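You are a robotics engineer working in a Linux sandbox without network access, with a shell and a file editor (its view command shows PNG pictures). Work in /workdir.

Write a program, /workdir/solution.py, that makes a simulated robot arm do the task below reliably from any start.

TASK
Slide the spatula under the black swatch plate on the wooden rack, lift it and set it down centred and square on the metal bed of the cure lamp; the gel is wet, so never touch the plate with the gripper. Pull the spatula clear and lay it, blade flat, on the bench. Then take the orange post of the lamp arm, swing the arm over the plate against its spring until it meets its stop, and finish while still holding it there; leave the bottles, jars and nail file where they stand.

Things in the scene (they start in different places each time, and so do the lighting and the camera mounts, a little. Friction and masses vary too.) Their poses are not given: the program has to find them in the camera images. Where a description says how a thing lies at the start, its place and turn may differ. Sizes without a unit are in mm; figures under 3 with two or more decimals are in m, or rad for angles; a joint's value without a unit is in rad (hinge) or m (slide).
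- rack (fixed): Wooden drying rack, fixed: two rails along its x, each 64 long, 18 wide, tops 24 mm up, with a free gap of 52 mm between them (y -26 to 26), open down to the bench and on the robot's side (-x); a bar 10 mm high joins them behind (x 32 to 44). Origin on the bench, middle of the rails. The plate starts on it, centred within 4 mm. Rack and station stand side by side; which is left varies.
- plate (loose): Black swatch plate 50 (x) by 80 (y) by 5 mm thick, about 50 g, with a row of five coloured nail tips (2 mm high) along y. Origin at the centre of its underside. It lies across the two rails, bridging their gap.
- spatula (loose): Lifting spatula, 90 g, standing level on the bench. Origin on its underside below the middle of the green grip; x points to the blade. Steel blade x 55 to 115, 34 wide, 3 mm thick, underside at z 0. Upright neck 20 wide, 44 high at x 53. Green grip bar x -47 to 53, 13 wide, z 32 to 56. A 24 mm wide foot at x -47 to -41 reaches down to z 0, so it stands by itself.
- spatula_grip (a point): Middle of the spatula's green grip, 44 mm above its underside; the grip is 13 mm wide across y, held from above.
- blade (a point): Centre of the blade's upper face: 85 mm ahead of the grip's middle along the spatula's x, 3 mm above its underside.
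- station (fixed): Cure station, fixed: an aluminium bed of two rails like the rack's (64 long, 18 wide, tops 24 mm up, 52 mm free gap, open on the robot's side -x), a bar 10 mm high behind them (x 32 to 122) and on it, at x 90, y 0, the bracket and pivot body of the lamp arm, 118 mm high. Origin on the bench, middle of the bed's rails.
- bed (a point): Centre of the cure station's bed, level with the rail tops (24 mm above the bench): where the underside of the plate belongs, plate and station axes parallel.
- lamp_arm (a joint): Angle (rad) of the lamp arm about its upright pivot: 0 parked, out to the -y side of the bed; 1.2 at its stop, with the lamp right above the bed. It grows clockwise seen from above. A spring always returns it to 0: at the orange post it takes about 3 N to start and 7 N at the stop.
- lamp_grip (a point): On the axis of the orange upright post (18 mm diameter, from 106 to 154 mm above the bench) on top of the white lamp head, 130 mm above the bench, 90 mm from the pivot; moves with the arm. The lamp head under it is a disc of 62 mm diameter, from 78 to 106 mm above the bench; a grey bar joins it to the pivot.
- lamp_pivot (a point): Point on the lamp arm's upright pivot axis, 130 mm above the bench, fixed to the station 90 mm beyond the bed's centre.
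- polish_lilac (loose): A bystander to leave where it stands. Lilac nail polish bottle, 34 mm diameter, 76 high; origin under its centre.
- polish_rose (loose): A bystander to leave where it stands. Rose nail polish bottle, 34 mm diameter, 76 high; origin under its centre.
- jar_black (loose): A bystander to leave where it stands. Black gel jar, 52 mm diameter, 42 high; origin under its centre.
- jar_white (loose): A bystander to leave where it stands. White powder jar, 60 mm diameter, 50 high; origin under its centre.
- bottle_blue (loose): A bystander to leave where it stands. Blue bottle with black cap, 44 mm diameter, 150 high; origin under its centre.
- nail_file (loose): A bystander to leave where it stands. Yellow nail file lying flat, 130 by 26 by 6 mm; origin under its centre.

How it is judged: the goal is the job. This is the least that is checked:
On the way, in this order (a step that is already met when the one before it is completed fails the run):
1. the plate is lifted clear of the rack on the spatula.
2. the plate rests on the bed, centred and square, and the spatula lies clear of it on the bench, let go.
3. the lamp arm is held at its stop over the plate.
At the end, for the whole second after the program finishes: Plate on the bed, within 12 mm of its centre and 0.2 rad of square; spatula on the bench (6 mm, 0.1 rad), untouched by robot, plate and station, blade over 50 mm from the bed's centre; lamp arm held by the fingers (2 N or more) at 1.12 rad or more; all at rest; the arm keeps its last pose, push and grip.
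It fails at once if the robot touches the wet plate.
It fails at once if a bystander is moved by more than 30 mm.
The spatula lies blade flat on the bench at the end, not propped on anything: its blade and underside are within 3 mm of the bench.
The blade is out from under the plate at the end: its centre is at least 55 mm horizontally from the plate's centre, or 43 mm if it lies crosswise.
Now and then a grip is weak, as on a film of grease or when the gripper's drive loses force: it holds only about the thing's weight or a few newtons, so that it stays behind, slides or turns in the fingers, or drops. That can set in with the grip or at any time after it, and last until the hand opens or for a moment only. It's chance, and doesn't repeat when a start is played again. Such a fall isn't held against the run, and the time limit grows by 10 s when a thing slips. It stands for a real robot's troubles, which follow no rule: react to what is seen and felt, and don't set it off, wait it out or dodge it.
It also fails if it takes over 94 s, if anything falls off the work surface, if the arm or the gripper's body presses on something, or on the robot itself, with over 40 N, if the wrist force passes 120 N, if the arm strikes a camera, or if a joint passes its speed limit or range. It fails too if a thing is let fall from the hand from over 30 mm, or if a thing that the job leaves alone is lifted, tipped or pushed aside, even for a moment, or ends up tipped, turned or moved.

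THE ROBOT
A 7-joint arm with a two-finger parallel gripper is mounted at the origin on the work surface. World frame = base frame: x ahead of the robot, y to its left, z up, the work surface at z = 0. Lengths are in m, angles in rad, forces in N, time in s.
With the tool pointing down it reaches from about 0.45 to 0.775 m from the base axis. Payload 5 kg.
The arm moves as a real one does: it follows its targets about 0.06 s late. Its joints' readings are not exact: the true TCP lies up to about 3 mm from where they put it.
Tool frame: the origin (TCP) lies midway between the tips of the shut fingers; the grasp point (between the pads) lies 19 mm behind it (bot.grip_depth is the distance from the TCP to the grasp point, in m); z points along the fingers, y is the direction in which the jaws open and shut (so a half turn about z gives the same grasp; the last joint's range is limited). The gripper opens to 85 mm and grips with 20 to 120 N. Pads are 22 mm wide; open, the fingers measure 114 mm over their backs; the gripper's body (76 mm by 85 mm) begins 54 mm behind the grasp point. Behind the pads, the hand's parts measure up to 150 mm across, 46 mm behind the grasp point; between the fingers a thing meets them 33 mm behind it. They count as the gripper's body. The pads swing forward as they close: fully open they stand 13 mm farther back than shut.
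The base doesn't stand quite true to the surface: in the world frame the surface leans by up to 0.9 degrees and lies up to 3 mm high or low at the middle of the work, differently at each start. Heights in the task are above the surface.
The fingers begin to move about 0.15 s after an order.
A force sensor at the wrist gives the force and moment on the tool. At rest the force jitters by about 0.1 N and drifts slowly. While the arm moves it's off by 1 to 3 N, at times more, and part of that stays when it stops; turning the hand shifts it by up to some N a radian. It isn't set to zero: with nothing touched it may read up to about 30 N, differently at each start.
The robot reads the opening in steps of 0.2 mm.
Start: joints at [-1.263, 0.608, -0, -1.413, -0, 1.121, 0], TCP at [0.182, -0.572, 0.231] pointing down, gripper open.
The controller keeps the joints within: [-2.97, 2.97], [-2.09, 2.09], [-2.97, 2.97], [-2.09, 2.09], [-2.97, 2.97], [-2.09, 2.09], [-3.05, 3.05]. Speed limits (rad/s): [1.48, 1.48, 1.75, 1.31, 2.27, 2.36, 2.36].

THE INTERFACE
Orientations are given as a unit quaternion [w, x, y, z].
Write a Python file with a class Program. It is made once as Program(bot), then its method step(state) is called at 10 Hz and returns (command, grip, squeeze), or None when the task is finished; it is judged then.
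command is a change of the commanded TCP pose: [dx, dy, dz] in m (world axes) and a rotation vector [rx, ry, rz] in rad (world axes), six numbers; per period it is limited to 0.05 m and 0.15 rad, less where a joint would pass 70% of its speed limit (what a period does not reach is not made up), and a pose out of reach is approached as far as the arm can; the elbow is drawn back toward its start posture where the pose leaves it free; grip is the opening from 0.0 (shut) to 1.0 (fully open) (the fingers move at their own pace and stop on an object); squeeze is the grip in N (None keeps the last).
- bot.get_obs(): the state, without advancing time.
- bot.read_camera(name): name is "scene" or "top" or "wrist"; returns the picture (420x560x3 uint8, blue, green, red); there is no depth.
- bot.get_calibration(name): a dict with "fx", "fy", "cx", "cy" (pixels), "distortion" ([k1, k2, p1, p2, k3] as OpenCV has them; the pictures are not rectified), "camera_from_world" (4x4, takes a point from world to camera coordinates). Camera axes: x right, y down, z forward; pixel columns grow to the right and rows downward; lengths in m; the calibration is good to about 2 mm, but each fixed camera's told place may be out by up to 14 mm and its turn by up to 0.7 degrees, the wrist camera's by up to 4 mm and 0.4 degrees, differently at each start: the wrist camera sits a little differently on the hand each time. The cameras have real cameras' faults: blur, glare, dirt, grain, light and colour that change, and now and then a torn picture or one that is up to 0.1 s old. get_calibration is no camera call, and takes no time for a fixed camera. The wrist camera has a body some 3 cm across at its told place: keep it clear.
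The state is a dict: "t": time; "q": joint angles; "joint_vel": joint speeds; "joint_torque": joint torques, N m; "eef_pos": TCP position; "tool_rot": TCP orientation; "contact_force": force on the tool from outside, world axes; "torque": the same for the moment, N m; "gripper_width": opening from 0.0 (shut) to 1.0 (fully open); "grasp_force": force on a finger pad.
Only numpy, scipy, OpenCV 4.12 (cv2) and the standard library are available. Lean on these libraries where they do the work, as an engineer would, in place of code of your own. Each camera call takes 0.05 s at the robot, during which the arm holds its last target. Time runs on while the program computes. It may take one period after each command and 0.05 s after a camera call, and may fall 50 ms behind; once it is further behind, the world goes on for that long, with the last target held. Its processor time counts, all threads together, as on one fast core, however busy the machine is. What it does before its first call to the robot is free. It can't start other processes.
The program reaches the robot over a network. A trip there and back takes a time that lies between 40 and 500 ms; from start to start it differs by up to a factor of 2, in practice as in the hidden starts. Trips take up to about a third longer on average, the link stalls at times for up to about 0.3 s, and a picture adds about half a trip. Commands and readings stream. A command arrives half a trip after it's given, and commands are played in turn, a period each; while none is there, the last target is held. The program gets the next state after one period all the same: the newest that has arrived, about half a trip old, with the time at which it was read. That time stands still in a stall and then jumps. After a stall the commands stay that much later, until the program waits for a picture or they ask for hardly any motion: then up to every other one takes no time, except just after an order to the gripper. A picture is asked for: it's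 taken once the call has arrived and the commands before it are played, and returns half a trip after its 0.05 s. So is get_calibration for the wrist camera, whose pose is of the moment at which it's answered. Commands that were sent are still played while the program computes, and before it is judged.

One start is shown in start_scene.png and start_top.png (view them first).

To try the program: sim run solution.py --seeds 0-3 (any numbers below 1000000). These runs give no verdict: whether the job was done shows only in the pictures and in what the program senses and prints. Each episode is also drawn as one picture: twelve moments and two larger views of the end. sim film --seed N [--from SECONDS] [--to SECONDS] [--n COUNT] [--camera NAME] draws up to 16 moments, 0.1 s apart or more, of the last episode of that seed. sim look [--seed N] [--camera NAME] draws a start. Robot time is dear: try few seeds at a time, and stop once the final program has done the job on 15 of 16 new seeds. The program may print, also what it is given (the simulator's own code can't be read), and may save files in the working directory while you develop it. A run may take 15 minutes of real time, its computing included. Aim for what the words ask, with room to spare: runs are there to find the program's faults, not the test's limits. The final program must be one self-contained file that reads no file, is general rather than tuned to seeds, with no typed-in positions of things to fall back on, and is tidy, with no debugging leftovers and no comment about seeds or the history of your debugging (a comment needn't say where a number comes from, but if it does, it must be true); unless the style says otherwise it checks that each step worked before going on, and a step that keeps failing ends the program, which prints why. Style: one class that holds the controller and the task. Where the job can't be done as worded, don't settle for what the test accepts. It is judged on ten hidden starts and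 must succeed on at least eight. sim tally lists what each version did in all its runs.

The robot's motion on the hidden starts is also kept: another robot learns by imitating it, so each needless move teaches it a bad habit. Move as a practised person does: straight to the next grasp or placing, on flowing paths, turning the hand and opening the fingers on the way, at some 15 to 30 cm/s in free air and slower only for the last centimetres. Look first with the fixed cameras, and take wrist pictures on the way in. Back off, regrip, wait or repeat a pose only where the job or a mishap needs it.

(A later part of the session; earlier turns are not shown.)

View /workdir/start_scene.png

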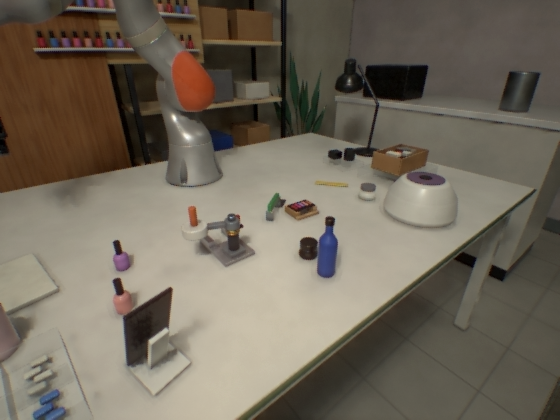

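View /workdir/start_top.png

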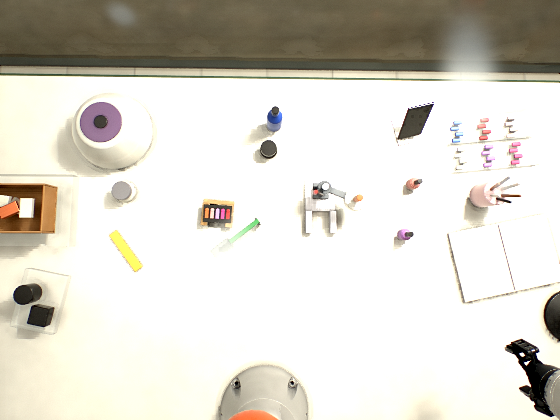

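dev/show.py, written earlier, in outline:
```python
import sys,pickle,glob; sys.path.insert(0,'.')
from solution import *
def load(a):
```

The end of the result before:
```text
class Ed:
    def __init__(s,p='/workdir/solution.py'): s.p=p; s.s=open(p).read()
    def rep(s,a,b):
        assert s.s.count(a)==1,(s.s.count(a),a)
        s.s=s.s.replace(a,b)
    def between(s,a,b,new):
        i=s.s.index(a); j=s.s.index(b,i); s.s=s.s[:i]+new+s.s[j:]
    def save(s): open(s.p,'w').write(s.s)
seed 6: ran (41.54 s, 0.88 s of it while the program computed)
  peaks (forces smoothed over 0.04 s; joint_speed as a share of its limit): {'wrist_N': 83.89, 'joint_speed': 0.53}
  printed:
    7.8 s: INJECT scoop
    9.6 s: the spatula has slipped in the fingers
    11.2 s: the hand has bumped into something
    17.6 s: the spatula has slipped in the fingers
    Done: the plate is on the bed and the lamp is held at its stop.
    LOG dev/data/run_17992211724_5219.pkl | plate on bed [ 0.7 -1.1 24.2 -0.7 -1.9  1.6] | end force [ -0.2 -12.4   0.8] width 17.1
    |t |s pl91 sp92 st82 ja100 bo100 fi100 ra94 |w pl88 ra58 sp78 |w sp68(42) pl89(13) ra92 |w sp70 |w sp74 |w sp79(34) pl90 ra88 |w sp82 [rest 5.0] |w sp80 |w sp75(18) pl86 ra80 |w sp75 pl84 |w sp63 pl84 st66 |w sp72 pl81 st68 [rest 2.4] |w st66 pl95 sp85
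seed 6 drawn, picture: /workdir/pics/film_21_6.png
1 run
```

```bash
cd /workdir; python3 dev/show.py _5219 pics 2 3 4 5 6 7; python3 dev/show.py _5219 trace 7.5 18 | cut -c1-190; python3 - <<'E'
import sys; sys.path.insert(0,'dev')
from show import *
log,fits=load('_5219')
for f in fits:
    if f[2]=='spatula':
        p=Program(None);p.restore(f[5]);print(f[0]-1,'%.1f'%f[6]['t'],p.parent['spatula'],key_of(p.pose('spatula','hand'))*1000,key_of(p.pose('spatula','bench'))*1000)
E
```

View /workdir/dev/m.png

```text
7.58 [562.3  78.4  47.2] cmd-meas [-35.    2.    0.4] F [-0.6 -0.9 -0.7] M [29.1 14.4 -2.2] w 12.5 g 28 cpu 0.00 scoop/follow
7.69 [549.3  78.4  47.3] cmd-meas [-35.3   4.7   0.5] F [ 0.8  1.  -0.7] M [29.  14.2 -7.5] w 12.5 g 28 cpu 0.00 scoop/follow
7.79 [537.1  79.2  47.4] cmd-meas [-37.2   7.5   0.6] F [ 0.2  0.4 -0.1] M [ 27.3  14.9 -13.2] w 12.5 g 28 cpu 0.00 scoop/follow
7.89 [524.5  81.   47.6] cmd-meas [-39.8  10.7   0.8] F [-0.5  0.7  0.2] M [ 25.9  15.  -19. ] w 12.5 g 25 cpu 0.00 scoop/follow
7.99 [511.1  83.7  47.8] cmd-meas [-42.4  14.4   1. ] F [ 0.   0.4 -1.6] M [ 27.2  13.8 -23.7] w 12.5 g 25 cpu 0.00 scoop/follow
8.08 [498.   87.3  48. ] cmd-meas [-45.6  18.9   1.3] F [ 0.4 -0.7 -1.3] M [ 29.2  16.  -29.4] w 13.0 g 25 cpu 0.00 scoop/follow
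8.18 [482.7  92.5  48.3] cmd-meas [-46.2  23.2   1.6] F [0.4 0.5 0.3] M [ 26.4  17.7 -30.6] w 14.0 g 25 cpu 0.00 scoop/follow
8.29 [465.3  99.8  48.8] cmd-meas [-43.7  26.8   2. ] F [-0.2  0.5 -0.6] M [ 24.8  13.1 -36.2] w 14.0 g 25 cpu 0.00 scoop/follow
8.39 [449.1 108.1  49.4] cmd-meas [-40.9  31.2   2.5] F [-0.1  0.4 -0.9] M [ 29.4  15.8 -32.2] w 12.7 g 25 cpu 0.00 scoop/follow
8.49 [433.4 117.9  50.1] cmd-meas [-36.2  35.9   3.2] F [ 0.3  1.2 -0.8] M [ 27.7  20.1 -39.2] w 12.0 g 25 cpu 0.00 scoop/follow
8.59 [418.8 129.3  51. ] cmd-meas [-28.9  40.6   4.1] F [-0.5  0.5 -0.8] M [ 27.4  21.7 -41.5] w 12.0 g 25 cpu 0.00 scoop/follow
8.69 [405.9 142.3  52.1] cmd-meas [-17.9  44.7   5.2] F [-0.8  0.3  0.5] M [ 26.6  23.3 -42. ] w 12.0 g 25 cpu 0.00 scoop/follow
8.79 [395.7 157.1  53.6] cmd-meas [-4.7 45.5  5.9] F [-0.7  0.6 -1. ] M [ 26.8  26.4 -41.5] w 12.0 g 25 cpu 0.00 scoop/follow
8.89 [389.6 173.4  55.5] cmd-meas [ 5.9 40.1  5.8] F [-2.3  0.9 -0.8] M [ 28.5  26.9 -41. ] w 12.0 g 25 cpu 0.00 scoop/follow
8.98 [388.5 188.8  57.5] cmd-meas [10.  29.9  4.7] F [-1.1  2.1 -0.4] M [ 32.9  28.8 -43.4] w 12.0 g 25 cpu 0.00 scoop/follow
9.09 [391.8 204.8  59.9] cmd-meas [ 7.6 15.2  2.5] F [ 0.1  2.4 -0.6] M [ 35.6  21.6 -40.7] w 12.0 g 25 cpu 0.00 scoop/follow
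9.18 [395.8 214.   61.4] cmd-meas [3.6 6.  1.1] F [ 0.7  2.  -0.2] M [ 40.   15.9 -40.4] w 12.0 g 28 cpu 0.00 scoop/check/look
9.29 [398.7 219.   62.2] cmd-meas [0.7 1.  0.2] F [ 1.1  1.4 -0.6] M [ 33.8  15.  -40. ] w 12.0 g 28 cpu 0.00 scoop/check/look
9.38 [399.4 219.9  62.4] cmd-meas [ 0. -0.  0.] F [ 0.4  0.3 -0. ] M [ 30.9  15.  -41. ] w 12.0 g 28 cpu 0.14 recove/back_o/settle
9.81 [399.4 219.9  62.4] cmd-meas [0. 0. 0.] F [0.2 0.1 0.2] M [ 29.   18.2 -39.3] w 12.0 g 28 cpu 0.00 recove/back_o/settle
9.91 [399.4 219.9  62.4] cmd-meas [0. 0. 0.] F [ 0.1 -0.   0.1] M [ 30.   18.7 -38.5] w 12.0 g 28 cpu 0.00 recove/put_ba/look
10.12 [399.4 219.9  62.4] cmd-meas [-0.  0. -0.] F [0.1 0.2 0.2] M [ 28.5  18.7 -39.9] w 12.0 g 28 cpu 0.00 recove/put_ba/look
10.22 [399.4 219.9  62.4] cmd-meas [-0.  -0.  -0.3] F [-0.  -0.2  0.2] M [ 28.2  18.5 -40.4] w 12.0 g 28 cpu 0.09 recove/put_ba/follow
10.56 [399.4 219.9  62.4] cmd-meas [ 0.   0.  -1.5] F [-0.1 -0.1  0.1] M [ 28.1  17.2 -39.7] w 12.0 g 28 cpu 0.00 recove/put_ba/follow
10.65 [399.4 219.9  62.3] cmd-meas [-0.  -0.  -3.9] F [ 0.1 -0.3  0.1] M [ 29.   19.4 -40.7] w 12.0 g 28 cpu 0.00 recove/put_ba/follow
10.76 [399.4 219.9  61.7] cmd-meas [-0.  -0.  -6.6] F [-0.6 -0.3  0.3] M [ 29.3  20.5 -42.9] w 12.0 g 28 cpu 0.00 recove/put_ba/follow
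10.86 [399.4 219.9  60.3] cmd-meas [ 0.  -0.1 -8.8] F [-0.2  0.3  1. ] M [ 29.7  20.5 -42.6] w 12.0 g 28 cpu 0.00 recove/put_ba/follow
10.95 [399.4 219.9  58. ] cmd-meas [ -0.   -0.  -10.2] F [-0.8  0.2  0.6] M [ 29.7  20.4 -42. ] w 12.0 g 28 cpu 0.00 recove/put_ba/follow
11.05 [399.4 219.9  54.6] cmd-meas [ -0.   -0.  -10.4] F [-0.7  0.5  0.7] M [ 30.2  20.3 -42.7] w 12.0 g 28 cpu 0.00 recove/put_ba/follow
11.16 [399.4 219.9  50.7] cmd-meas [ -0.   -0.  -10.1] F [0.5 0.6 0.7] M [ 30.5  18.4 -40.8] w 12.0 g 28 cpu 0.00 recove/put_ba/follow
11.24 [399.8 220.   48.4] cmd-meas [-0.4 -0.1 -7.8] F [-9.4 -9.  64.8] M [-141.   185.   -21.6] w 12.0 g 37 cpu 0.01 recove/back_o/settle
11.36 [400.3 220.   44.6] cmd-meas [-0.9 -0.1 -4. ] F [ -7.3 -12.1  81.2] M [-239.   126.5  -17.9] w 12.0 g 44 cpu 0.00 recove/back_o/settle
11.46 [400.6 220.   42. ] cmd-meas [-1.2 -0.1 -1. ] F [ -9.4 -13.1 100.1] M [-265.4  204.6   -9.6] w 12.0 g 50 cpu 0.00 recove/back_o/follow
11.68 [400.6 220.   41.9] cmd-meas [-1.2 -0.1  0.8] F [ -5.4 -10.5  78.5] M [-213.2  119.1  -10.7] w 12.0 g 48 cpu 0.00 recove/back_o/follow
11.79 [400.6 220.   41.9] cmd-meas [-1.2 -0.1  3.7] F [ -3.1 -10.3  66.3] M [-207.5   70.5  -10.2] w 12.0 g 46 cpu 0.00 recove/back_o/follow
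11.89 [400.4 220.   42.3] cmd-meas [-1.  -0.2  6.4] F [1.9 0.8 8. ] M [ 26.6 -15.5 -37.5] w 12.0 g 38 cpu 0.00 recove/back_o/follow
11.99 [399.4 219.9  43.6] cmd-meas [ 0.  -0.   6.7] F [-0.5  0.2  0.1] M [ 31.   21.  -43.5] w 12.0 g 37 cpu 0.00 recove/back_o/follow
12.09 [399.4 219.9  46.5] cmd-meas [0.  0.  4.2] F [-0.3  0.4  0.4] M [ 30.5  19.9 -42.2] w 12.0 g 37 cpu 0.00 recove/back_o/follow
12.19 [399.4 219.9  49.1] cmd-meas [-0.  -0.   1.6] F [-0.2  0.4  0.3] M [ 31.3  19.3 -43. ] w 12.0 g 37 cpu 0.00 recove/back_o/settle
12.22 [399.4 219.9  49.7] cmd-meas [-0. -0.  1.] F [-0.3  0.5  0.3] M [ 30.8  20.1 -42.1] w 12.0 g 37 cpu 0.00 recove/back_o/settle
12.39 [399.4 219.9  50.7] cmd-meas [-0. -0. -0.] F [-0.3  0.2  0.5] M [ 27.9  21.  -42. ] w 12.0 g 37 cpu 0.00 recove/releas/wait
12.75 [399.4 219.9  50.7] cmd-meas [-0.  0.  0.] F [-0.1  0.1  0.4] M [ 28.8  19.4 -41.2] w 12.0 g 37 cpu 0.00 recove/releas/wait
12.85 [399.4 219.9  50.7] cmd-meas [-0. -0. -0.] F [-0.2 -0.1  0.5] M [ 27.9  20.  -40.9] w 12.0 g 37 cpu 0.00 recove/releas/wait
12.95 [399.4 219.9  50.7] cmd-meas [-0. -0. -0.] F [-0.   0.1  1.3] M [ 30.2  20.8 -39.4] w 15.6 g 0 cpu 0.00 recove/releas/wait
13.05 [399.4 219.9  50.7] cmd-meas [-0.  -0.   1.5] F [0.2 0.2 1.4] M [ 29.   19.7 -41.7] w 30.2 g 0 cpu 0.02 approa/follow
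13.15 [399.4 219.9  50.7] cmd-meas [-0.  -0.1  8.5] F [0.  0.1 1.1] M [ 29.   20.6 -41.4] w 35.9 g 0 cpu 0.00 approa/follow
13.25 [399.4 219.9  51.2] cmd-meas [ 0.1 -0.1 23.5] F [-0.1 -0.1  0.5] M [ 28.6  20.1 -40.9] w 35.9 g 0 cpu 0.00 approa/follow
13.35 [399.3 219.8  54.3] cmd-meas [ 0.6  0.  43.4] F [-0.2 -0.1  0. ] M [ 30.1  21.1 -40.8] w 35.9 g 0 cpu 0.00 approa/follow
13.44 [399.2 219.8  62.5] cmd-meas [ 1.9  0.1 61.8] F [-0.9  0.5 -1.1] M [ 31.1  20.2 -41.3] w 35.9 g 0 cpu 0.00 approa/follow
13.55 [399.5 219.8  81.3] cmd-meas [ 3.9  0.4 68.1] F [-0.4  1.4 -0.7] M [ 30.   19.5 -41.9] w 35.9 g 0 cpu 0.00 approa/follow
13.65 [400.2 219.9 105.4] cmd-meas [ 5.7  0.5 62.1] F [-0.   0.6 -0.6] M [ 31.   19.4 -42.4] w 35.9 g 0 cpu 0.00 approa/follow
13.74 [401.7 220.1 129.5] cmd-meas [ 5.9  0.4 46.9] F [0.8 0.5 1.5] M [ 31.2  21.5 -41.7] w 35.9 g 0 cpu 0.00 approa/follow
13.85 [404.4 220.4 154.7] cmd-meas [ 3.7  0.2 23.9] F [ 1.  -0.   2.5] M [ 29.5  16.8 -38.8] w 35.9 g 0 cpu 0.00 approa/follow
13.95 [406.6 220.6 169.6] cmd-meas [ 1.5 -0.   9. ] F [-0.3  0.6  1.8] M [ 31.9  21.  -41.7] w 35.9 g 0 cpu 0.00 approa/look
14.05 [407.9 220.7 176.9] cmd-meas [ 0.2 -0.1  1.7] F [0.3 0.5 2.3] M [ 32.5  17.9 -41.9] w 35.9 g 0 cpu 0.00 approa/look
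14.15 [408.2 220.6 178.7] cmd-meas [-0.4 -0.4 -2.1] F [ 0.1 -0.1  0.6] M [ 32.9  19.3 -42.9] w 35.9 g 0 cpu 0.32 take_s/follow
14.65 [408.1 220.6 178.6] cmd-meas [ -1.5  -1.3 -10.3] F [-0.1  0.  -0. ] M [ 31.2  21.1 -42. ] w 35.9 g 0 cpu 0.00 take_s/follow
14.74 [408.1 220.6 178.1] cmd-meas [ -3.6  -2.9 -26.3] F [-0.1 -0.1  0.7] M [ 32.2  21.3 -42.7] w 35.9 g 0 cpu 0.00 take_s/follow
14.85 [407.5 220.1 174.1] cmd-meas [ -5.1  -4.1 -45.2] F [-0.2  0.   1.3] M [ 31.7  19.7 -43.5] w 35.9 g 0 cpu 0.00 take_s/follow
14.95 [406.2 219.  163.5] cmd-meas [ -4.8  -3.9 -59.6] F [-0.3 -0.7  1.2] M [ 31.4  18.9 -42.4] w 35.9 g 0 cpu 0.00 take_s/follow
15.05 [404.1 217.4 145.2] cmd-meas [ -2.9  -2.5 -65.2] F [-0.5 -0.5  1.5] M [ 30.5  20.6 -40. ] w 35.9 g 0 cpu 0.00 take_s/follow
15.15 [402.3 216.  121.7] cmd-meas [ -0.9  -1.1 -61.9] F [0.7 0.9 0.5] M [ 29.7  21.4 -41.6] w 35.9 g 0 cpu 0.00 take_s/follow
15.25 [401.4 215.3  97. ] cmd-meas [  0.1  -0.3 -51.7] F [ 0.1  0.4 -0.3] M [ 30.6  22.2 -42.2] w 35.9 g 0 cpu 0.00 take_s/follow
15.35 [401.3 215.   74.1] cmd-meas [  0.3  -0.1 -37.9] F [-0.4 -0.4  0. ] M [ 31.2  22.5 -42. ] w 35.9 g 0 cpu 0.00 take_s/follow
15.45 [401.3 215.   55.5] cmd-meas [  0.3  -0.  -24.4] F [-0.9 -0.3 -1.3] M [ 30.2  21.3 -41.6] w 35.9 g 0 cpu 0.00 take_s/follow
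15.55 [401.3 214.9  42.6] cmd-meas [  0.3   0.  -13.9] F [-0.2 -0.1 -1.4] M [ 31.6  19.8 -42.7] w 35.9 g 0 cpu 0.00 take_s/follow
15.65 [401.4 214.9  34.7] cmd-meas [ 0.2  0.  -6.6] F [-0.2  0.3  0.1] M [ 31.4  22.5 -44.3] w 35.9 g 0 cpu 0.00 take_s/follow
15.75 [401.5 214.9  30.3] cmd-meas [ 0.1  0.  -2.2] F [ 0.2  0.  -0.4] M [ 32.4  20.6 -43.5] w 35.9 g 0 cpu 0.00 take_s/close/wait
15.85 [401.5 214.9  28.5] cmd-meas [ 0.1 -0.  -0.4] F [ 0.5 -0.2 -0.4] M [ 31.5  18.9 -42.1] w 35.9 g 0 cpu 0.00 take_s/close/wait
15.95 [401.5 215.   28. ] cmd-meas [ 0.1 -0.   0. ] F [ 0.2 -0.2 -0.3] M [ 29.9  18.2 -41.9] w 35.9 g 0 cpu 0.00 take_s/close/wait
16.05 [401.5 215.   28.1] cmd-meas [ 0. -0.  0.] F [ 0.4 -0.2 -0.2] M [ 31.3  18.9 -39.9] w 33.6 g 0 cpu 0.00 take_s/close/wait
16.15 [401.6 215.   28.1] cmd-meas [ 0. -0.  0.] F [ 0.1 -0.  -0.1] M [ 32.8  18.1 -41.9] w 19.0 g 0 cpu 0.00 take_s/close/wait
16.25 [401.6 215.   28.1] cmd-meas [-0.  -0.1  0.5] F [ 0.1 -0.3  3.3] M [ 33.1  24.9 -44.4] w 12.5 g 29 cpu 0.06 scoop/follow
16.35 [401.6 215.   28.1] cmd-meas [-0.  -0.1  2.8] F [ 0.  -0.3  3.4] M [ 32.4  21.4 -44.3] w 12.5 g 29 cpu 0.00 scoop/follow
16.45 [401.5 215.   28.3] cmd-meas [-0.4 -0.1  6.9] F [ 0.3 -0.3 -0.8] M [ 30.   18.9 -41.9] w 12.5 g 28 cpu 0.00 scoop/follow
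16.54 [401.5 215.   29.1] cmd-meas [-2.3  0.3 11.6] F [ 0.1 -0.2 -1.2] M [ 32.5  19.3 -41.4] w 12.5 g 28 cpu 0.00 scoop/follow
16.65 [401.3 214.9  32.1] cmd-meas [-4.9  1.3 14.7] F [ 1.  -0.9 -1.1] M [ 30.8  19.1 -41.6] w 12.5 g 28 cpu 0.00 scoop/follow
16.74 [400.5 215.   36.3] cmd-meas [-5.1  2.7 16.7] F [ 0.8 -1.  -1.3] M [ 29.6  17.  -39.2] w 12.5 g 28 cpu 0.00 scoop/follow
16.85 [398.5 215.5  42.1] cmd-meas [-1.6  3.4 16.2] F [ 0.6  0.1 -0.5] M [ 29.7  18.4 -42. ] w 12.5 g 28 cpu 0.00 scoop/follow
16.95 [396.2 216.6  48.1] cmd-meas [ 3.1  2.8 13.2] F [-0.3 -0.4 -0.1] M [ 30.8  21.7 -41.2] w 12.5 g 28 cpu 0.00 scoop/follow
17.04 [395.6 217.9  53.6] cmd-meas [4.7 1.6 8.6] F [-1.1 -1.1 -1.2] M [ 31.4  25.  -41.2] w 12.5 g 28 cpu 0.00 scoop/follow
17.05 [395.7 218.   54. ] cmd-meas [4.6 1.5 8.1] F [-0.8 -0.7 -0.8] M [ 32.3  21.5 -41.1] w 12.5 g 28 cpu 0.00 scoop/check/look
17.25 [399.3 219.5  61.3] cmd-meas [1.  0.  0.9] F [ 0.5  0.1 -0.1] M [ 32.2  15.4 -43.9] w 12.5 g 28 cpu 0.00 scoop/check/look
17.35 [399.5 219.5  61.6] cmd-meas [ 0.7 -0.   0.6] F [-0.3  0.2 -0.4] M [ 31.7  20.6 -42.4] w 12.5 g 28 cpu 0.11 recove/back_o/settle
17.70 [400.3 219.5  62.2] cmd-meas [-0. -0. -0.] F [ 0.2  0.1 -0.2] M [ 31.3  18.9 -42.8] w 12.5 g 28 cpu 0.00 recove/back_o/settle
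17.79 [400.3 219.6  62.2] cmd-meas [ 0. -0.  0.] F [0.1 0.1 0. ] M [ 32.1  19.3 -43.4] w 12.5 g 28 cpu 0.00 recove/put_ba/look
1 0.1 bench [-475.1  616.  -231.1   -1.    -0.9 2887.7] [  24.8   67.7    0.    -0.1   -0.  1624.7]
2 4.7 bench [ -24.    -6.6 -175.5   -7.5   -5.9   -9.1] [  30.2   73.4   -0.    -0.5   -0.1 1618.1]
3 9.6 hand [-20.6   0.1 -27.3  -0.9  30.2   0.8] [-220.7  221.9   34.1   -0.9   30.7  -71.8]
4 10.5 hand [-20.6   0.7 -27.1  -0.8  33.4   7.3] [-220.6  222.5   34.1   -2.    33.8  -65.3]
5 14.4 bench [ -37.1   -6.6 -178.     5.7    0.2   20. ] [-228.2  216.3   -0.    -0.3    0.2  -45.3]
6 17.6 hand [-28.9  -1.1 -21.3   1.3  38.1 -10.3] [-228.3  221.1   39.9    1.4   37.9  -91. ]
7 18.4 hand [-28.8  -1.2 -22.2   1.1  33.4  -9.7] [-228.1  221.1   38.8    0.9   33.   -90.4]
8 21.2 bench [ -31.9   -0.3 -177.7    5.3   -0.1   29.7] [-244.1  220.9   -0.    -0.2    0.2  -60.8]
9 24.5 hand [-29.4  -0.6 -25.6   1.6  -5.4  -8. ] [-229.3  222.9   35.3    1.6   -7.   -92.1]
10 27.4 hand [-29.2  -0.7 -25.8   1.7  -6.8  -7.6] [-168.2  218.9   37.9    0.4   -0.8  -84. ]
11 29.4 hand [-29.1  -0.7 -25.9   2.3  -7.4  -7.3] [-151.     7.4   38.     0.5   -0.8  -41.7]
12 31.4 hand [-29.   -0.7 -25.1   2.8  -5.2  -7.1] [-141.6  -80.9   11.     0.6    0.1  -40.8]
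13 35.4 bench [   -0.1   229.6  -178.1    -2.6     7.7 -1202.1] [-210.8  -74.    -0.     0.1   -0.   -68. ]
```

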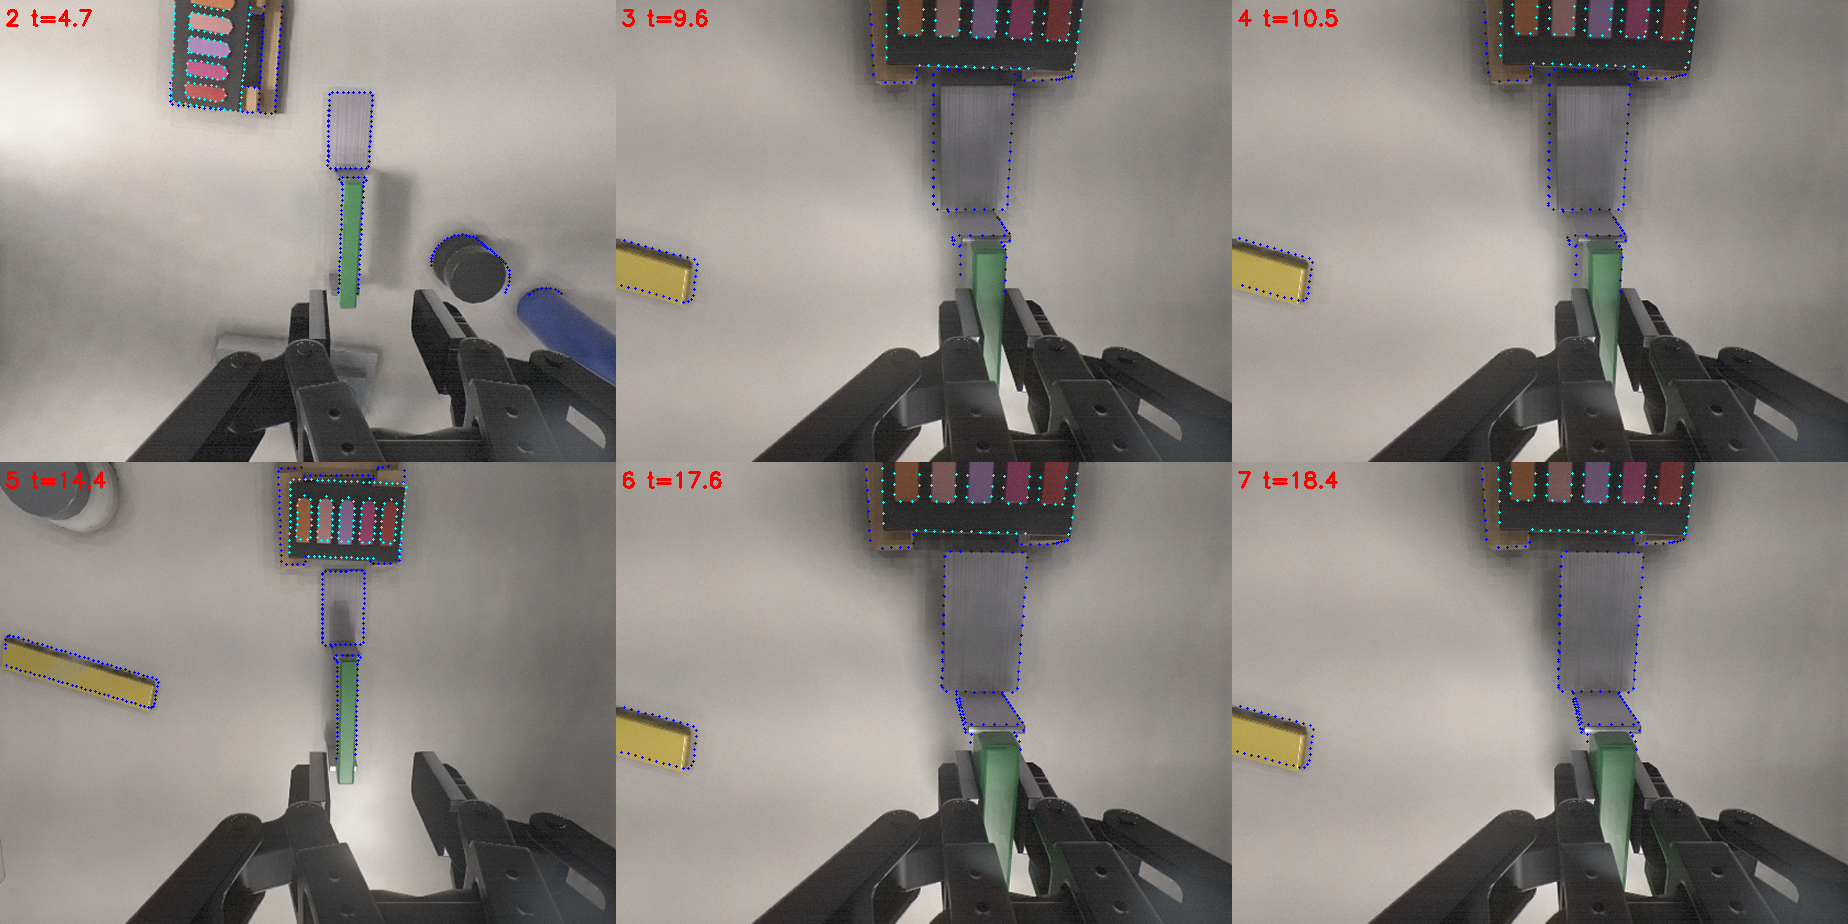

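```bash
cd /workdir; cat > dev/t_hand.py <<'E'
import sys,time; sys.path.insert(0,'dev')
from show import *
for fn in sorted(glob.glob('dev/data/run_*'))[1:]:
    log,fits=pickle.load(open(fn,'rb'))
    pics=[(l[1][0],l[2]) for l in log if l[0]=='read_camera'];cal={l[1][0]:l[2] for l in log[::-1] if l[0]=='get_calibration'}
    done=set()
    for k,f in enumerate(fits):
        if f[2]!='spatula' or f[5][1]['spatula']!='hand' or f[0] in done: continue
        done.add(f[0])
        p=Program(None);p.restore(tuple(x.copy() for x in f[5]));p.state=f[6];v=make_view(*pics[f[0]-1],cal['wrist'])
        got=key_of(p.local['spatula'])
        p.local['spatula']=frame(-.03,0,-.027) if abs(got[4])<.2 or 1 else p.local['spatula']
        prior,cov=p.belief(v,'spatula');row=[];t=time.time()
        for dz in (0,-8,-16,-24):
            e,pose=p.scan(v,'spatula',prior@frame(z=dz*MM),covariance((6,1.5,2,10,70,10)))
            r=p.refine(v,'spatula',prior,cov+covariance((8,1,12,40,120,15)),pose)
            if r[3] is None: row.append('-');continue
            e2=p.scan(v,'spatula',r[3],covariance((.1,.1,.1,1,1,1)))[0]
            k_=key_of(p.pose('wrist','hand')@r[3])*1000
            row.append('%3d/%3d s%2d z%3d p%4d r%4d'%(e,e2,r[0]*100,k_[2],k_[4],k_[3]))
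        print(fn[-9:-4],f[0]-1,'z%3d p%4d s%d'%(got[2]*1000,got[4]*1000,f[4]*100),'|',' | '.join(row),'%.2f'%(time.time()-t))
E
OMP_NUM_THREADS=1 python3 dev/t_hand.py
```

```text
16091 3 z-26 p  -6 s75 |  46/ 48 s82 z-27 p -14 r -11 |  44/ 47 s77 z-29 p -28 r  -8 |  38/ 35 s57 z-35 p  -5 r  -6 |  35/ 40 s60 z-37 p -18 r -18 0.09
16091 4 z-26 p  -5 s64 |  34/ 39 s67 z-29 p  -8 r  -6 |  34/ 40 s65 z-29 p   2 r  -8 |  26/ 35 s60 z-37 p -52 r  13 |  22/ 35 s57 z-40 p -74 r  17 0.07
16091 5 z-26 p  -1 s68 |  35/ 40 s67 z-28 p   2 r  -6 |  34/ 40 s63 z-28 p   2 r  -9 |  28/ 41 s56 z-35 p -39 r   8 |  24/ 30 s59 z-35 p -65 r  11 0.05
16091 6 z-26 p   0 s67 |  27/ 35 s67 z-29 p  -9 r  -9 |  27/ 35 s57 z-27 p  -1 r -12 |  23/ 34 s63 z-28 p  -3 r -13 |  22/ 35 s62 z-29 p  -7 r -10 0.04
16092 3 z-27 p  -1 s82 |  46/ 55 s83 z-27 p  -1 r  -7 |  52/ 56 s82 z-31 p -61 r   6 |  46/ 57 s82 z-31 p -62 r   7 |  36/ 49 s80 z-33 p -78 r  -4 0.07
16092 4 z-27 p  -5 s78 |  36/ 40 s79 z-28 p -14 r  -6 |  33/ 40 s68 z-32 p -24 r  -2 |  32/ 41 s75 z-32 p -14 r  -2 |  26/ 31 s54 z-29 p  10 r  -4 0.05
16092 5 z-27 p  -7 s78 |  37/ 39 s70 z-28 p -19 r -11 |  34/ 39 s71 z-28 p -19 r -12 |  28/ 39 s71 z-28 p -17 r -11 |  27/ 24 s38 z-30 p -22 r  -7 0.06
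16092 6 z-27 p  -9 s73 |  30/ 38 s74 z-28 p -22 r  -7 |  28/ 38 s74 z-28 p -22 r  -8 |  26/ 34 s73 z-45 p-141 r  33 |  21/ 26 s73 z-37 p -20 r   1 0.06
16093 3 z-27 p   2 s78 |  48/ 53 s78 z-27 p   9 r   5 |  43/ 48 s77 z-31 p -47 r   0 |  40/ 54 s81 z-27 p  11 r   2 |  37/ 50 s78 z-30 p -38 r   0 0.09
16093 4 z-26 p   2 s64 |  29/ 31 s68 z-24 p  11 r  -7 |  30/ 35 s65 z-34 p-143 r  -2 |  29/ 35 s72 z-34 p -55 r  -1 |  24/ 29 s74 z-50 p-183 r  23 0.06
16093 5 z-27 p   2 s73 |  31/ 36 s76 z-27 p   7 r   4 |  29/ 36 s72 z-28 p   2 r  -2 |  25/ 35 s68 z-30 p -44 r   7 |  23/ 17 s30 z-30 p -40 r  -6 0.06
16093 6 z-27 p   4 s73 |  25/ 30 s69 z-29 p   0 r  -8 |  26/ 33 s77 z-36 p -50 r   3 |  24/ 25 s78 z-32 p   0 r  -6 |  22/ 29 s68 z-38 p -46 r   9 0.06
19425 3 z-36 p 247 s94 |  30/ 29 s60 z-29 p 154 r  -6 |  28/ 29 s58 z-30 p 140 r  -4 |  27/ 26 s52 z-28 p 194 r  -8 |  25/ 25 s46 z-32 p 150 r  -3 0.10
19425 6 z-26 p  -8 s87 |  52/ 55 s87 z-27 p -27 r  -4 |  41/ 52 s87 z-29 p -67 r  10 |  32/ 50 s89 z-27 p -16 r  -7 |  24/ 27 s61 z-43 p  13 r -13 0.09
19425 7 z-26 p  -6 s77 |  27/ 23 s73 z-28 p -13 r  -4 |  23/ 23 s73 z-28 p -14 r  -3 |  23/ 30 s55 z-33 p -95 r  -1 |  21/ 24 s61 z-38 p-108 r  -9 0.06
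19425 8 z-26 p  -5 s75 |  25/ 28 s75 z-27 p -11 r -10 |  22/ 28 s73 z-40 p-102 r   8 |  20/ 29 s81 z-41 p-114 r  10 |  18/ 22 s61 z-36 p-156 r   1 0.07
19425 9 z-26 p  -3 s86 |  31/ 32 s84 z-25 p   2 r  -5 |  22/ 29 s72 z-31 p -41 r  -4 |  20/ 30 s79 z-31 p -38 r  -4 |  18/ 23 s62 z-37 p -22 r  15 0.06
19426 4 z-26 p  -5 s83 |  57/ 60 s83 z-26 p -12 r   1 |  51/ 63 s85 z-30 p -70 r  11 |  41/ 62 s81 z-30 p -71 r  11 |  35/ 35 s68 z-48 p   4 r  -2 0.08
19426 5 z-26 p  -6 s85 |  58/ 62 s85 z-26 p  -8 r   6 |  52/ 62 s86 z-29 p -60 r  11 |  42/ 50 s75 z-33 p-100 r   1 |  36/ 31 s55 z-41 p -47 r -23 0.07
19426 8 z-26 p  -4 s82 |  57/ 61 s82 z-26 p  -9 r  -3 |  53/ 63 s85 z-29 p -51 r   2 |  44/ 64 s82 z-29 p -41 r  -4 |  36/ 26 s47 z-45 p -40 r -32 0.10
19426 9 z-26 p  -4 s83 |  39/ 37 s82 z-29 p  -5 r  -3 |  34/ 37 s88 z-29 p  -5 r  -3 |  31/ 37 s88 z-29 p  -3 r  -2 |  25/ 27 s43 z-33 p -38 r  -9 0.08
19426 10 z-26 p  -3 s76 |  38/ 37 s77 z-29 p   7 r  -6 |  35/ 35 s75 z-30 p -26 r -11 |  31/ 38 s73 z-35 p -83 r   0 |  24/ 27 s44 z-34 p -98 r  -3 0.07
19426 11 z-27 p  -3 s80 |  32/ 34 s79 z-27 p  19 r  -9 |  30/ 36 s75 z-29 p -16 r -10 |  25/ 30 s55 z-33 p -42 r   0 |  21/ 22 s43 z-30 p -62 r  -6 0.06
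19429 4 z-26 p   0 s74 |  45/ 45 s66 z-26 p   5 r  -4 |  45/ 47 s69 z-28 p  -8 r  -6 |  42/ 46 s65 z-33 p -46 r  -7 |  36/ 47 s67 z-36 p -69 r  -2 0.09
19429 5 z-26 p   1 s73 |  46/ 46 s68 z-26 p   4 r  -2 |  46/ 48 s69 z-28 p  -9 r  -7 |  42/ 46 s65 z-33 p -46 r  -7 |  35/ 47 s69 z-36 p -63 r  -3 0.07
19429 6 z-26 p   0 s74 |  46/ 46 s68 z-26 p   4 r  -2 |  46/ 47 s71 z-28 p  -7 r  -4 |  42/ 46 s66 z-33 p -45 r  -7 |  36/ 48 s66 z-35 p -61 r  -4 0.07
19429 7 z-26 p   1 s73 |  46/ 46 s68 z-26 p   4 r  -2 |  45/ 47 s67 z-28 p  -7 r  -4 |  42/ 49 s67 z-33 p -51 r  -7 |  35/ 47 s69 z-35 p -61 r  -4 0.07
19429 10 z-26 p  -1 s77 |  47/ 47 s76 z-25 p   3 r   0 |  43/ 47 s70 z-28 p -20 r -12 |  43/ 47 s64 z-32 p -37 r -12 |  35/ 40 s58 z-38 p -70 r  -1 0.07
19429 11 z-26 p   0 s75 |  47/ 47 s75 z-25 p   2 r   0 |  43/ 48 s70 z-27 p  -9 r  -9 |  42/ 47 s64 z-32 p -38 r -12 |  35/ 43 s58 z-37 p -68 r  -1 0.09
19429 12 z-26 p   0 s78 |  47/ 47 s76 z-26 p   2 r   0 |  43/ 48 s71 z-28 p -14 r -11 |  42/ 46 s66 z-31 p -37 r -12 |  35/ 41 s59 z-38 p -78 r   1 0.10
19429 13 z-26 p   0 s76 |  47/ 47 s75 z-26 p   1 r   1 |  42/ 47 s71 z-28 p -19 r -11 |  42/ 46 s64 z-31 p -36 r -11 |  35/ 41 s55 z-38 p -78 r   2 0.10
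19429 16 z-26 p  -1 s76 |  45/ 47 s78 z-26 p   0 r   1 |  43/ 46 s67 z-29 p -30 r  -9 |  43/ 46 s66 z-32 p -36 r -14 |  35/ 41 s57 z-39 p -84 r   4 0.09
19429 17 z-26 p  -1 s76 |  45/ 47 s76 z-26 p   0 r   2 |  43/ 46 s66 z-30 p -32 r  -8 |  42/ 46 s67 z-31 p -33 r -13 |  35/ 41 s57 z-39 p -82 r   3 0.10
19429 18 z-26 p  -1 s75 |  45/ 48 s76 z-26 p   0 r   1 |  43/ 47 s68 z-30 p -32 r  -8 |  43/ 47 s64 z-31 p -34 r -13 |  34/ 45 s64 z-33 p -41 r -12 0.08
19429 19 z-26 p  -1 s77 |  45/ 48 s79 z-26 p   0 r   2 |  43/ 46 s69 z-29 p -30 r  -8 |  42/ 46 s67 z-32 p -34 r -13 |  34/ 44 s63 z-33 p -41 r -13 0.08
19429 22 z-26 p   0 s76 |  46/ 49 s77 z-25 p   8 r   0 |  44/ 48 s68 z-29 p -19 r  -9 |  43/ 47 s70 z-31 p -35 r -11 |  34/ 49 s64 z-34 p -51 r  -6 0.10
19429 23 z-26 p   1 s77 |  47/ 49 s77 z-25 p   8 r  -1 |  44/ 49 s67 z-28 p -17 r  -9 |  43/ 47 s71 z-32 p -38 r -11 |  34/ 49 s69 z-33 p -50 r  -8 0.10
19429 24 z-26 p   0 s76 |  46/ 49 s79 z-25 p   7 r   0 |  44/ 48 s67 z-29 p -20 r  -9 |  44/ 47 s70 z-32 p -38 r -11 |  35/ 49 s66 z-33 p -47 r  -9 0.10
19429 25 z-26 p   0 s77 |  46/ 49 s77 z-25 p   7 r   1 |  43/ 48 s69 z-29 p -19 r  -8 |  43/ 47 s69 z-32 p -39 r -11 |  34/ 48 s65 z-34 p -56 r  -7 0.08
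19429 28 z-25 p -26 s82 |  50/ 54 s84 z-27 p -63 r   4 |  48/ 53 s74 z-29 p -77 r   2 |  47/ 52 s73 z-31 p -75 r  -7 |  38/ 50 s69 z-34 p-101 r -11 0.09
19429 29 z-26 p -22 s76 |  48/ 53 s76 z-27 p -64 r   0 |  48/ 52 s69 z-29 p -82 r  -1 |  46/ 51 s75 z-31 p -78 r  -8 |  38/ 49 s71 z-33 p -96 r -10 0.08
19429 30 z-25 p -26 s80 |  49/ 54 s78 z-27 p -64 r   2 |  47/ 52 s69 z-29 p -81 r   0 |  47/ 52 s73 z-31 p -76 r  -9 |  37/ 49 s70 z-33 p -90 r  -9 0.09
19430 4 z-25 p   1 s88 |  48/ 54 s86 z-24 p  10 r   0 |  40/ 46 s64 z-28 p -45 r  -4 |  30/ 31 s64 z-38 p  17 r  -8 |  27/ 28 s56 z-44 p   1 r  -6 0.09
19430 5 z-25 p   2 s82 |  35/ 36 s82 z-25 p   3 r  -2 |  29/ 35 s79 z-25 p   2 r  -2 |  22/ 37 s82 z-25 p   4 r  -3 |  18/ 25 s43 z-43 p -97 r   1 0.08
19430 6 z-25 p   1 s73 |  32/ 35 s76 z-24 p   4 r  -7 |  31/ 35 s68 z-32 p -54 r  -7 |  23/ 36 s78 z-30 p  -4 r -12 |  18/ 33 s61 z-36 p -75 r   2 0.08
19430 7 z-25 p   1 s72 |  27/ 28 s70 z-28 p  -2 r -15 |  22/ 28 s72 z-28 p  -4 r -16 |  18/ 25 s66 z-35 p -70 r   0 |  15/ 25 s68 z-32 p -10 r -13 0.06
25408 4 z-26 p   0 s77 |  48/ 49 s70 z-26 p   4 r  -5 |  48/ 49 s70 z-30 p -26 r  -7 |  41/ 49 s68 z-31 p -33 r  -6 |  36/ 46 s59 z-37 p -73 r   0 0.10
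25408 5 z-26 p   1 s76 |  34/ 33 s71 z-27 p   0 r  -3 |  30/ 32 s71 z-28 p  -3 r  -6 |  23/ 29 s57 z-30 p -24 r  -5 |  17/ 20 s43 z-50 p-189 r  25 0.06
27403 3 z-27 p  -1 s79 |  56/ 57 s78 z-28 p  -8 r  -1 |  50/ 57 s78 z-28 p  -7 r  -2 |  37/ 58 s80 z-28 p  -6 r  -2 |  32/ 36 s67 z-39 p   4 r  -1 0.11
28520 4 z-31 p   3 s84 |  48/ 53 s80 z-26 p -35 r -14 |  60/ 58 s82 z-34 p -11 r  -2 |  51/ 58 s81 z-34 p -10 r  -1 |  44/ 58 s84 z-33 p  -2 r  -2 0.10
28520 6 z-24 p  -1 s76 |  47/ 47 s76 z-24 p   9 r  -9 |  45/ 46 s64 z-28 p -29 r -12 |  37/ 46 s63 z-29 p -36 r  -9 |  33/ 42 s61 z-36 p -78 r   7 0.09
28520 7 z-25 p   5 s70 |  33/ 30 s67 z-26 p   5 r   4 |  26/ 31 s59 z-26 p   2 r -11 |  21/ 27 s57 z-29 p -28 r -10 |  16/ 20 s60 z-52 p-138 r  31 0.05
29578 3 z-28 p   6 s71 |  26/ 32 s69 z-28 p  15 r  -8 |  29/ 35 s73 z-35 p   4 r  -1 |  30/ 35 s74 z-35 p   3 r   0 |  28/ 31 s61 z-39 p -21 r   0 0.08
30486 3 z-27 p  -1 s78 |  56/ 57 s76 z-28 p  -6 r  -2 |  50/ 57 s76 z-28 p  -7 r  -1 |  37/ 57 s79 z-28 p  -7 r  -2 |  31/ 39 s71 z-37 p   3 r  -1 0.08
30486 5 z-27 p  -3 s82 |  22/ 28 s84 z-31 p -32 r   3 |  19/ 21 s73 z-25 p  35 r -15 |  22/ 27 s84 z-32 p -36 r   6 |  18/ 17 s68 z-29 p   4 r   4 0.06
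32230 3 z-27 p  -1 s77 |  56/ 57 s77 z-28 p  -7 r  -1 |  50/ 57 s76 z-28 p  -7 r  -1 |  37/ 57 s79 z-28 p  -4 r  -2 |  32/ 39 s71 z-38 p  -1 r   0 0.08
32230 5 z-27 p  -1 s80 |  23/ 27 s84 z-32 p -39 r   9 |  19/ 27 s88 z-32 p -35 r   8 |  18/ 27 s85 z-32 p -32 r   5 |  15/ 28 s84 z-31 p -29 r   6 0.06
32230 6 z-27 p  -3 s77 |  30/ 33 s80 z-28 p  -6 r  -8 |  31/ 36 s75 z-38 p-148 r   9 |  27/ 37 s65 z-36 p-144 r   5 |  23/ 31 s70 z-49 p-168 r  23 0.06
32230 7 z-28 p  -4 s72 |  23/ 28 s67 z-28 p  -7 r  -3 |  26/ 25 s71 z-36 p-136 r   4 |  22/ 27 s70 z-29 p -14 r  -4 |  20/ 29 s61 z-44 p-126 r  23 0.06
32230 8 z-27 p  -3 s81 |  22/ 21 s78 z-30 p  -2 r   5 |  22/ 25 s82 z-27 p   1 r  -2 |  20/ 25 s81 z-27 p  -1 r  -4 |  12/ 19 s68 z-37 p -48 r  26 0.05
6_840 4 z-28 p   0 s85 |  51/ 60 s85 z-28 p  -5 r  -2 |  49/ 54 s76 z-32 p -41 r  -4 |  42/ 54 s77 z-32 p -40 r  -4 |  35/ 53 s75 z-32 p -39 r -10 0.08
6_840 5 z-27 p  -6 s80 |  33/ 40 s81 z-27 p -15 r  -6 |  32/ 40 s82 z-27 p -16 r  -6 |  26/ 37 s80 z-27 p  -4 r  -5 |  24/ 23 s49 z-34 p -66 r -16 0.06
6_840 6 z-27 p  -7 s82 |  35/ 42 s79 z-27 p -15 r  -4 |  33/ 42 s82 z-27 p -16 r  -3 |  27/ 42 s74 z-28 p -17 r  -4 |  21/ 21 s42 z-34 p -63 r -11 0.05
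6_840 8 z-27 p  -5 s80 |  34/ 40 s81 z-27 p -13 r  -1 |  28/ 41 s82 z-27 p  -4 r  -1 |  23/ 42 s80 z-27 p  -3 r  -2 |  18/ 20 s38 z-32 p -34 r -15 0.05
6_840 9 z-26 p  -1 s91 |  30/ 34 s88 z-27 p  -2 r  -3 |  24/ 34 s81 z-27 p   0 r  -9 |  21/ 25 s58 z-27 p -99 r  -8 |  15/ 22 s57 z-34 p -51 r -18 0.05
_2038 3 z-26 p  -1 s77 |  40/ 42 s75 z-30 p -22 r   5 |  44/ 43 s70 z-32 p -38 r  -5 |  40/ 43 s74 z-33 p -38 r  -9 |  33/ 41 s71 z-35 p -39 r -15 0.08
_2038 4 z-26 p   0 s80 |  33/ 29 s70 z-29 p -43 r   0 |  31/ 30 s74 z-30 p -18 r  -6 |  27/ 29 s53 z-40 p-173 r  12 |  20/ 27 s45 z-32 p -98 r  -9 0.05
_2038 5 z-26 p  -1 s74 |  33/ 29 s63 z-29 p -46 r  -6 |  31/ 30 s71 z-29 p -14 r  -3 |  28/ 28 s61 z-32 p -30 r -13 |  23/ 14 s53 z-31 p   2 r -37 0.05
_2038 6 z-26 p  -1 s71 |  25/ 29 s69 z-28 p -41 r -13 |  23/ 23 s63 z-33 p -21 r -14 |  21/ 26 s68 z-42 p-121 r   5 |  17/ 25 s50 z-30 p -71 r -15 0.05
_2038 7 z-35 p  10 s74 |  27/ 31 s78 z-36 p  10 r  -9 |  30/ 31 s70 z-39 p   4 r  -5 |  30/ 33 s70 z-40 p -38 r  -3 |  27/ 31 s72 z-42 p   1 r  -2 0.06
_3182 3 z-26 p   1 s88 |  52/ 54 s88 z-25 p  11 r   0 |  47/ 51 s78 z-31 p-102 r  -4 |  39/ 50 s75 z-31 p -96 r  -5 |  31/ 21 s54 z-45 p 193 r -14 0.08
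_3182 4 z-26 p   0 s86 |  31/ 36 s86 z-25 p  -4 r   3 |  31/ 36 s83 z-26 p  -6 r   4 |  24/ 24 s56 z-40 p-185 r   5 |  19/ 23 s72 z-48 p -25 r -18 0.06
_3182 5 z-26 p   1 s79 |  34/ 40 s77 z-29 p -45 r  -2 |  33/ 34 s81 z-28 p   4 r  -3 |  28/ 39 s73 z-34 p -45 r  -3 |  20/ 29 s50 z-33 p -57 r  -4 0.05
_3182 6 z-26 p   2 s80 |  32/ 36 s78 z-26 p   6 r  -5 |  31/ 33 s73 z-28 p   3 r  -4 |  23/ 32 s65 z-38 p -75 r   5 |  19/ 21 s50 z-35 p -47 r   3 0.05
_5219 3 z-27 p  30 s68 |  26/ 24 s60 z-27 p  22 r  -3 |  27/ 30 s73 z-38 p  64 r  -5 |  31/ 31 s68 z-41 p  49 r   1 |  30/ 29 s63 z-43 p  36 r   4 0.08
_5219 4 z-27 p  33 s70 |  26/ 25 s53 z-26 p  30 r  -5 |  28/ 30 s71 z-37 p  74 r -10 |  30/ 30 s75 z-40 p  53 r  -1 |  29/ 30 s66 z-43 p  33 r   5 0.08
_5219 6 z-21 p  38 s79 |  37/ 37 s70 z-27 p -40 r  22 |  31/ 43 s84 z-23 p  28 r   2 |  25/ 29 s56 z-33 p  16 r   3 |  22/ 24 s50 z-41 p   6 r   0 0.08
_5219 7 z-22 p  33 s82 |  39/ 43 s82 z-23 p  25 r   2 |  32/ 43 s81 z-23 p  22 r   1 |  25/ 30 s55 z-31 p   8 r   5 |  23/ 23 s52 z-40 p  10 r  -2 0.08
_5219 9 z-25 p  -5 s75 |  41/ 42 s71 z-26 p -19 r   3 |  34/ 43 s79 z-26 p -16 r   3 |  25/ 30 s56 z-33 p  -1 r  10 |  23/ 24 s47 z-44 p   4 r -10 0.08
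_5219 10 z-25 p  -6 s75 |  28/ 28 s76 z-26 p -14 r   1 |  24/ 16 s59 z-23 p  70 r -17 |  20/ 28 s71 z-25 p  -2 r  14 |  13/ 15 s49 z-49 p  -5 r  22 0.05
_5219 11 z-25 p  -7 s63 |  19/ 19 s60 z-26 p -18 r   3 |  17/ 18 s61 z-29 p -39 r  10 |  17/ 19 s60 z-30 p -18 r   3 |  11/ 17 s65 z-40 p -21 r  26 0.06
_5219 12 z-25 p  -5 s72 |  21/ 25 s73 z-24 p  -3 r  17 |  15/ 19 s73 z-29 p -20 r   8 |  10/  7 s46 z-23 p -11 r   8 |  11/ 11 s42 z-27 p  69 r  24 0.05
```

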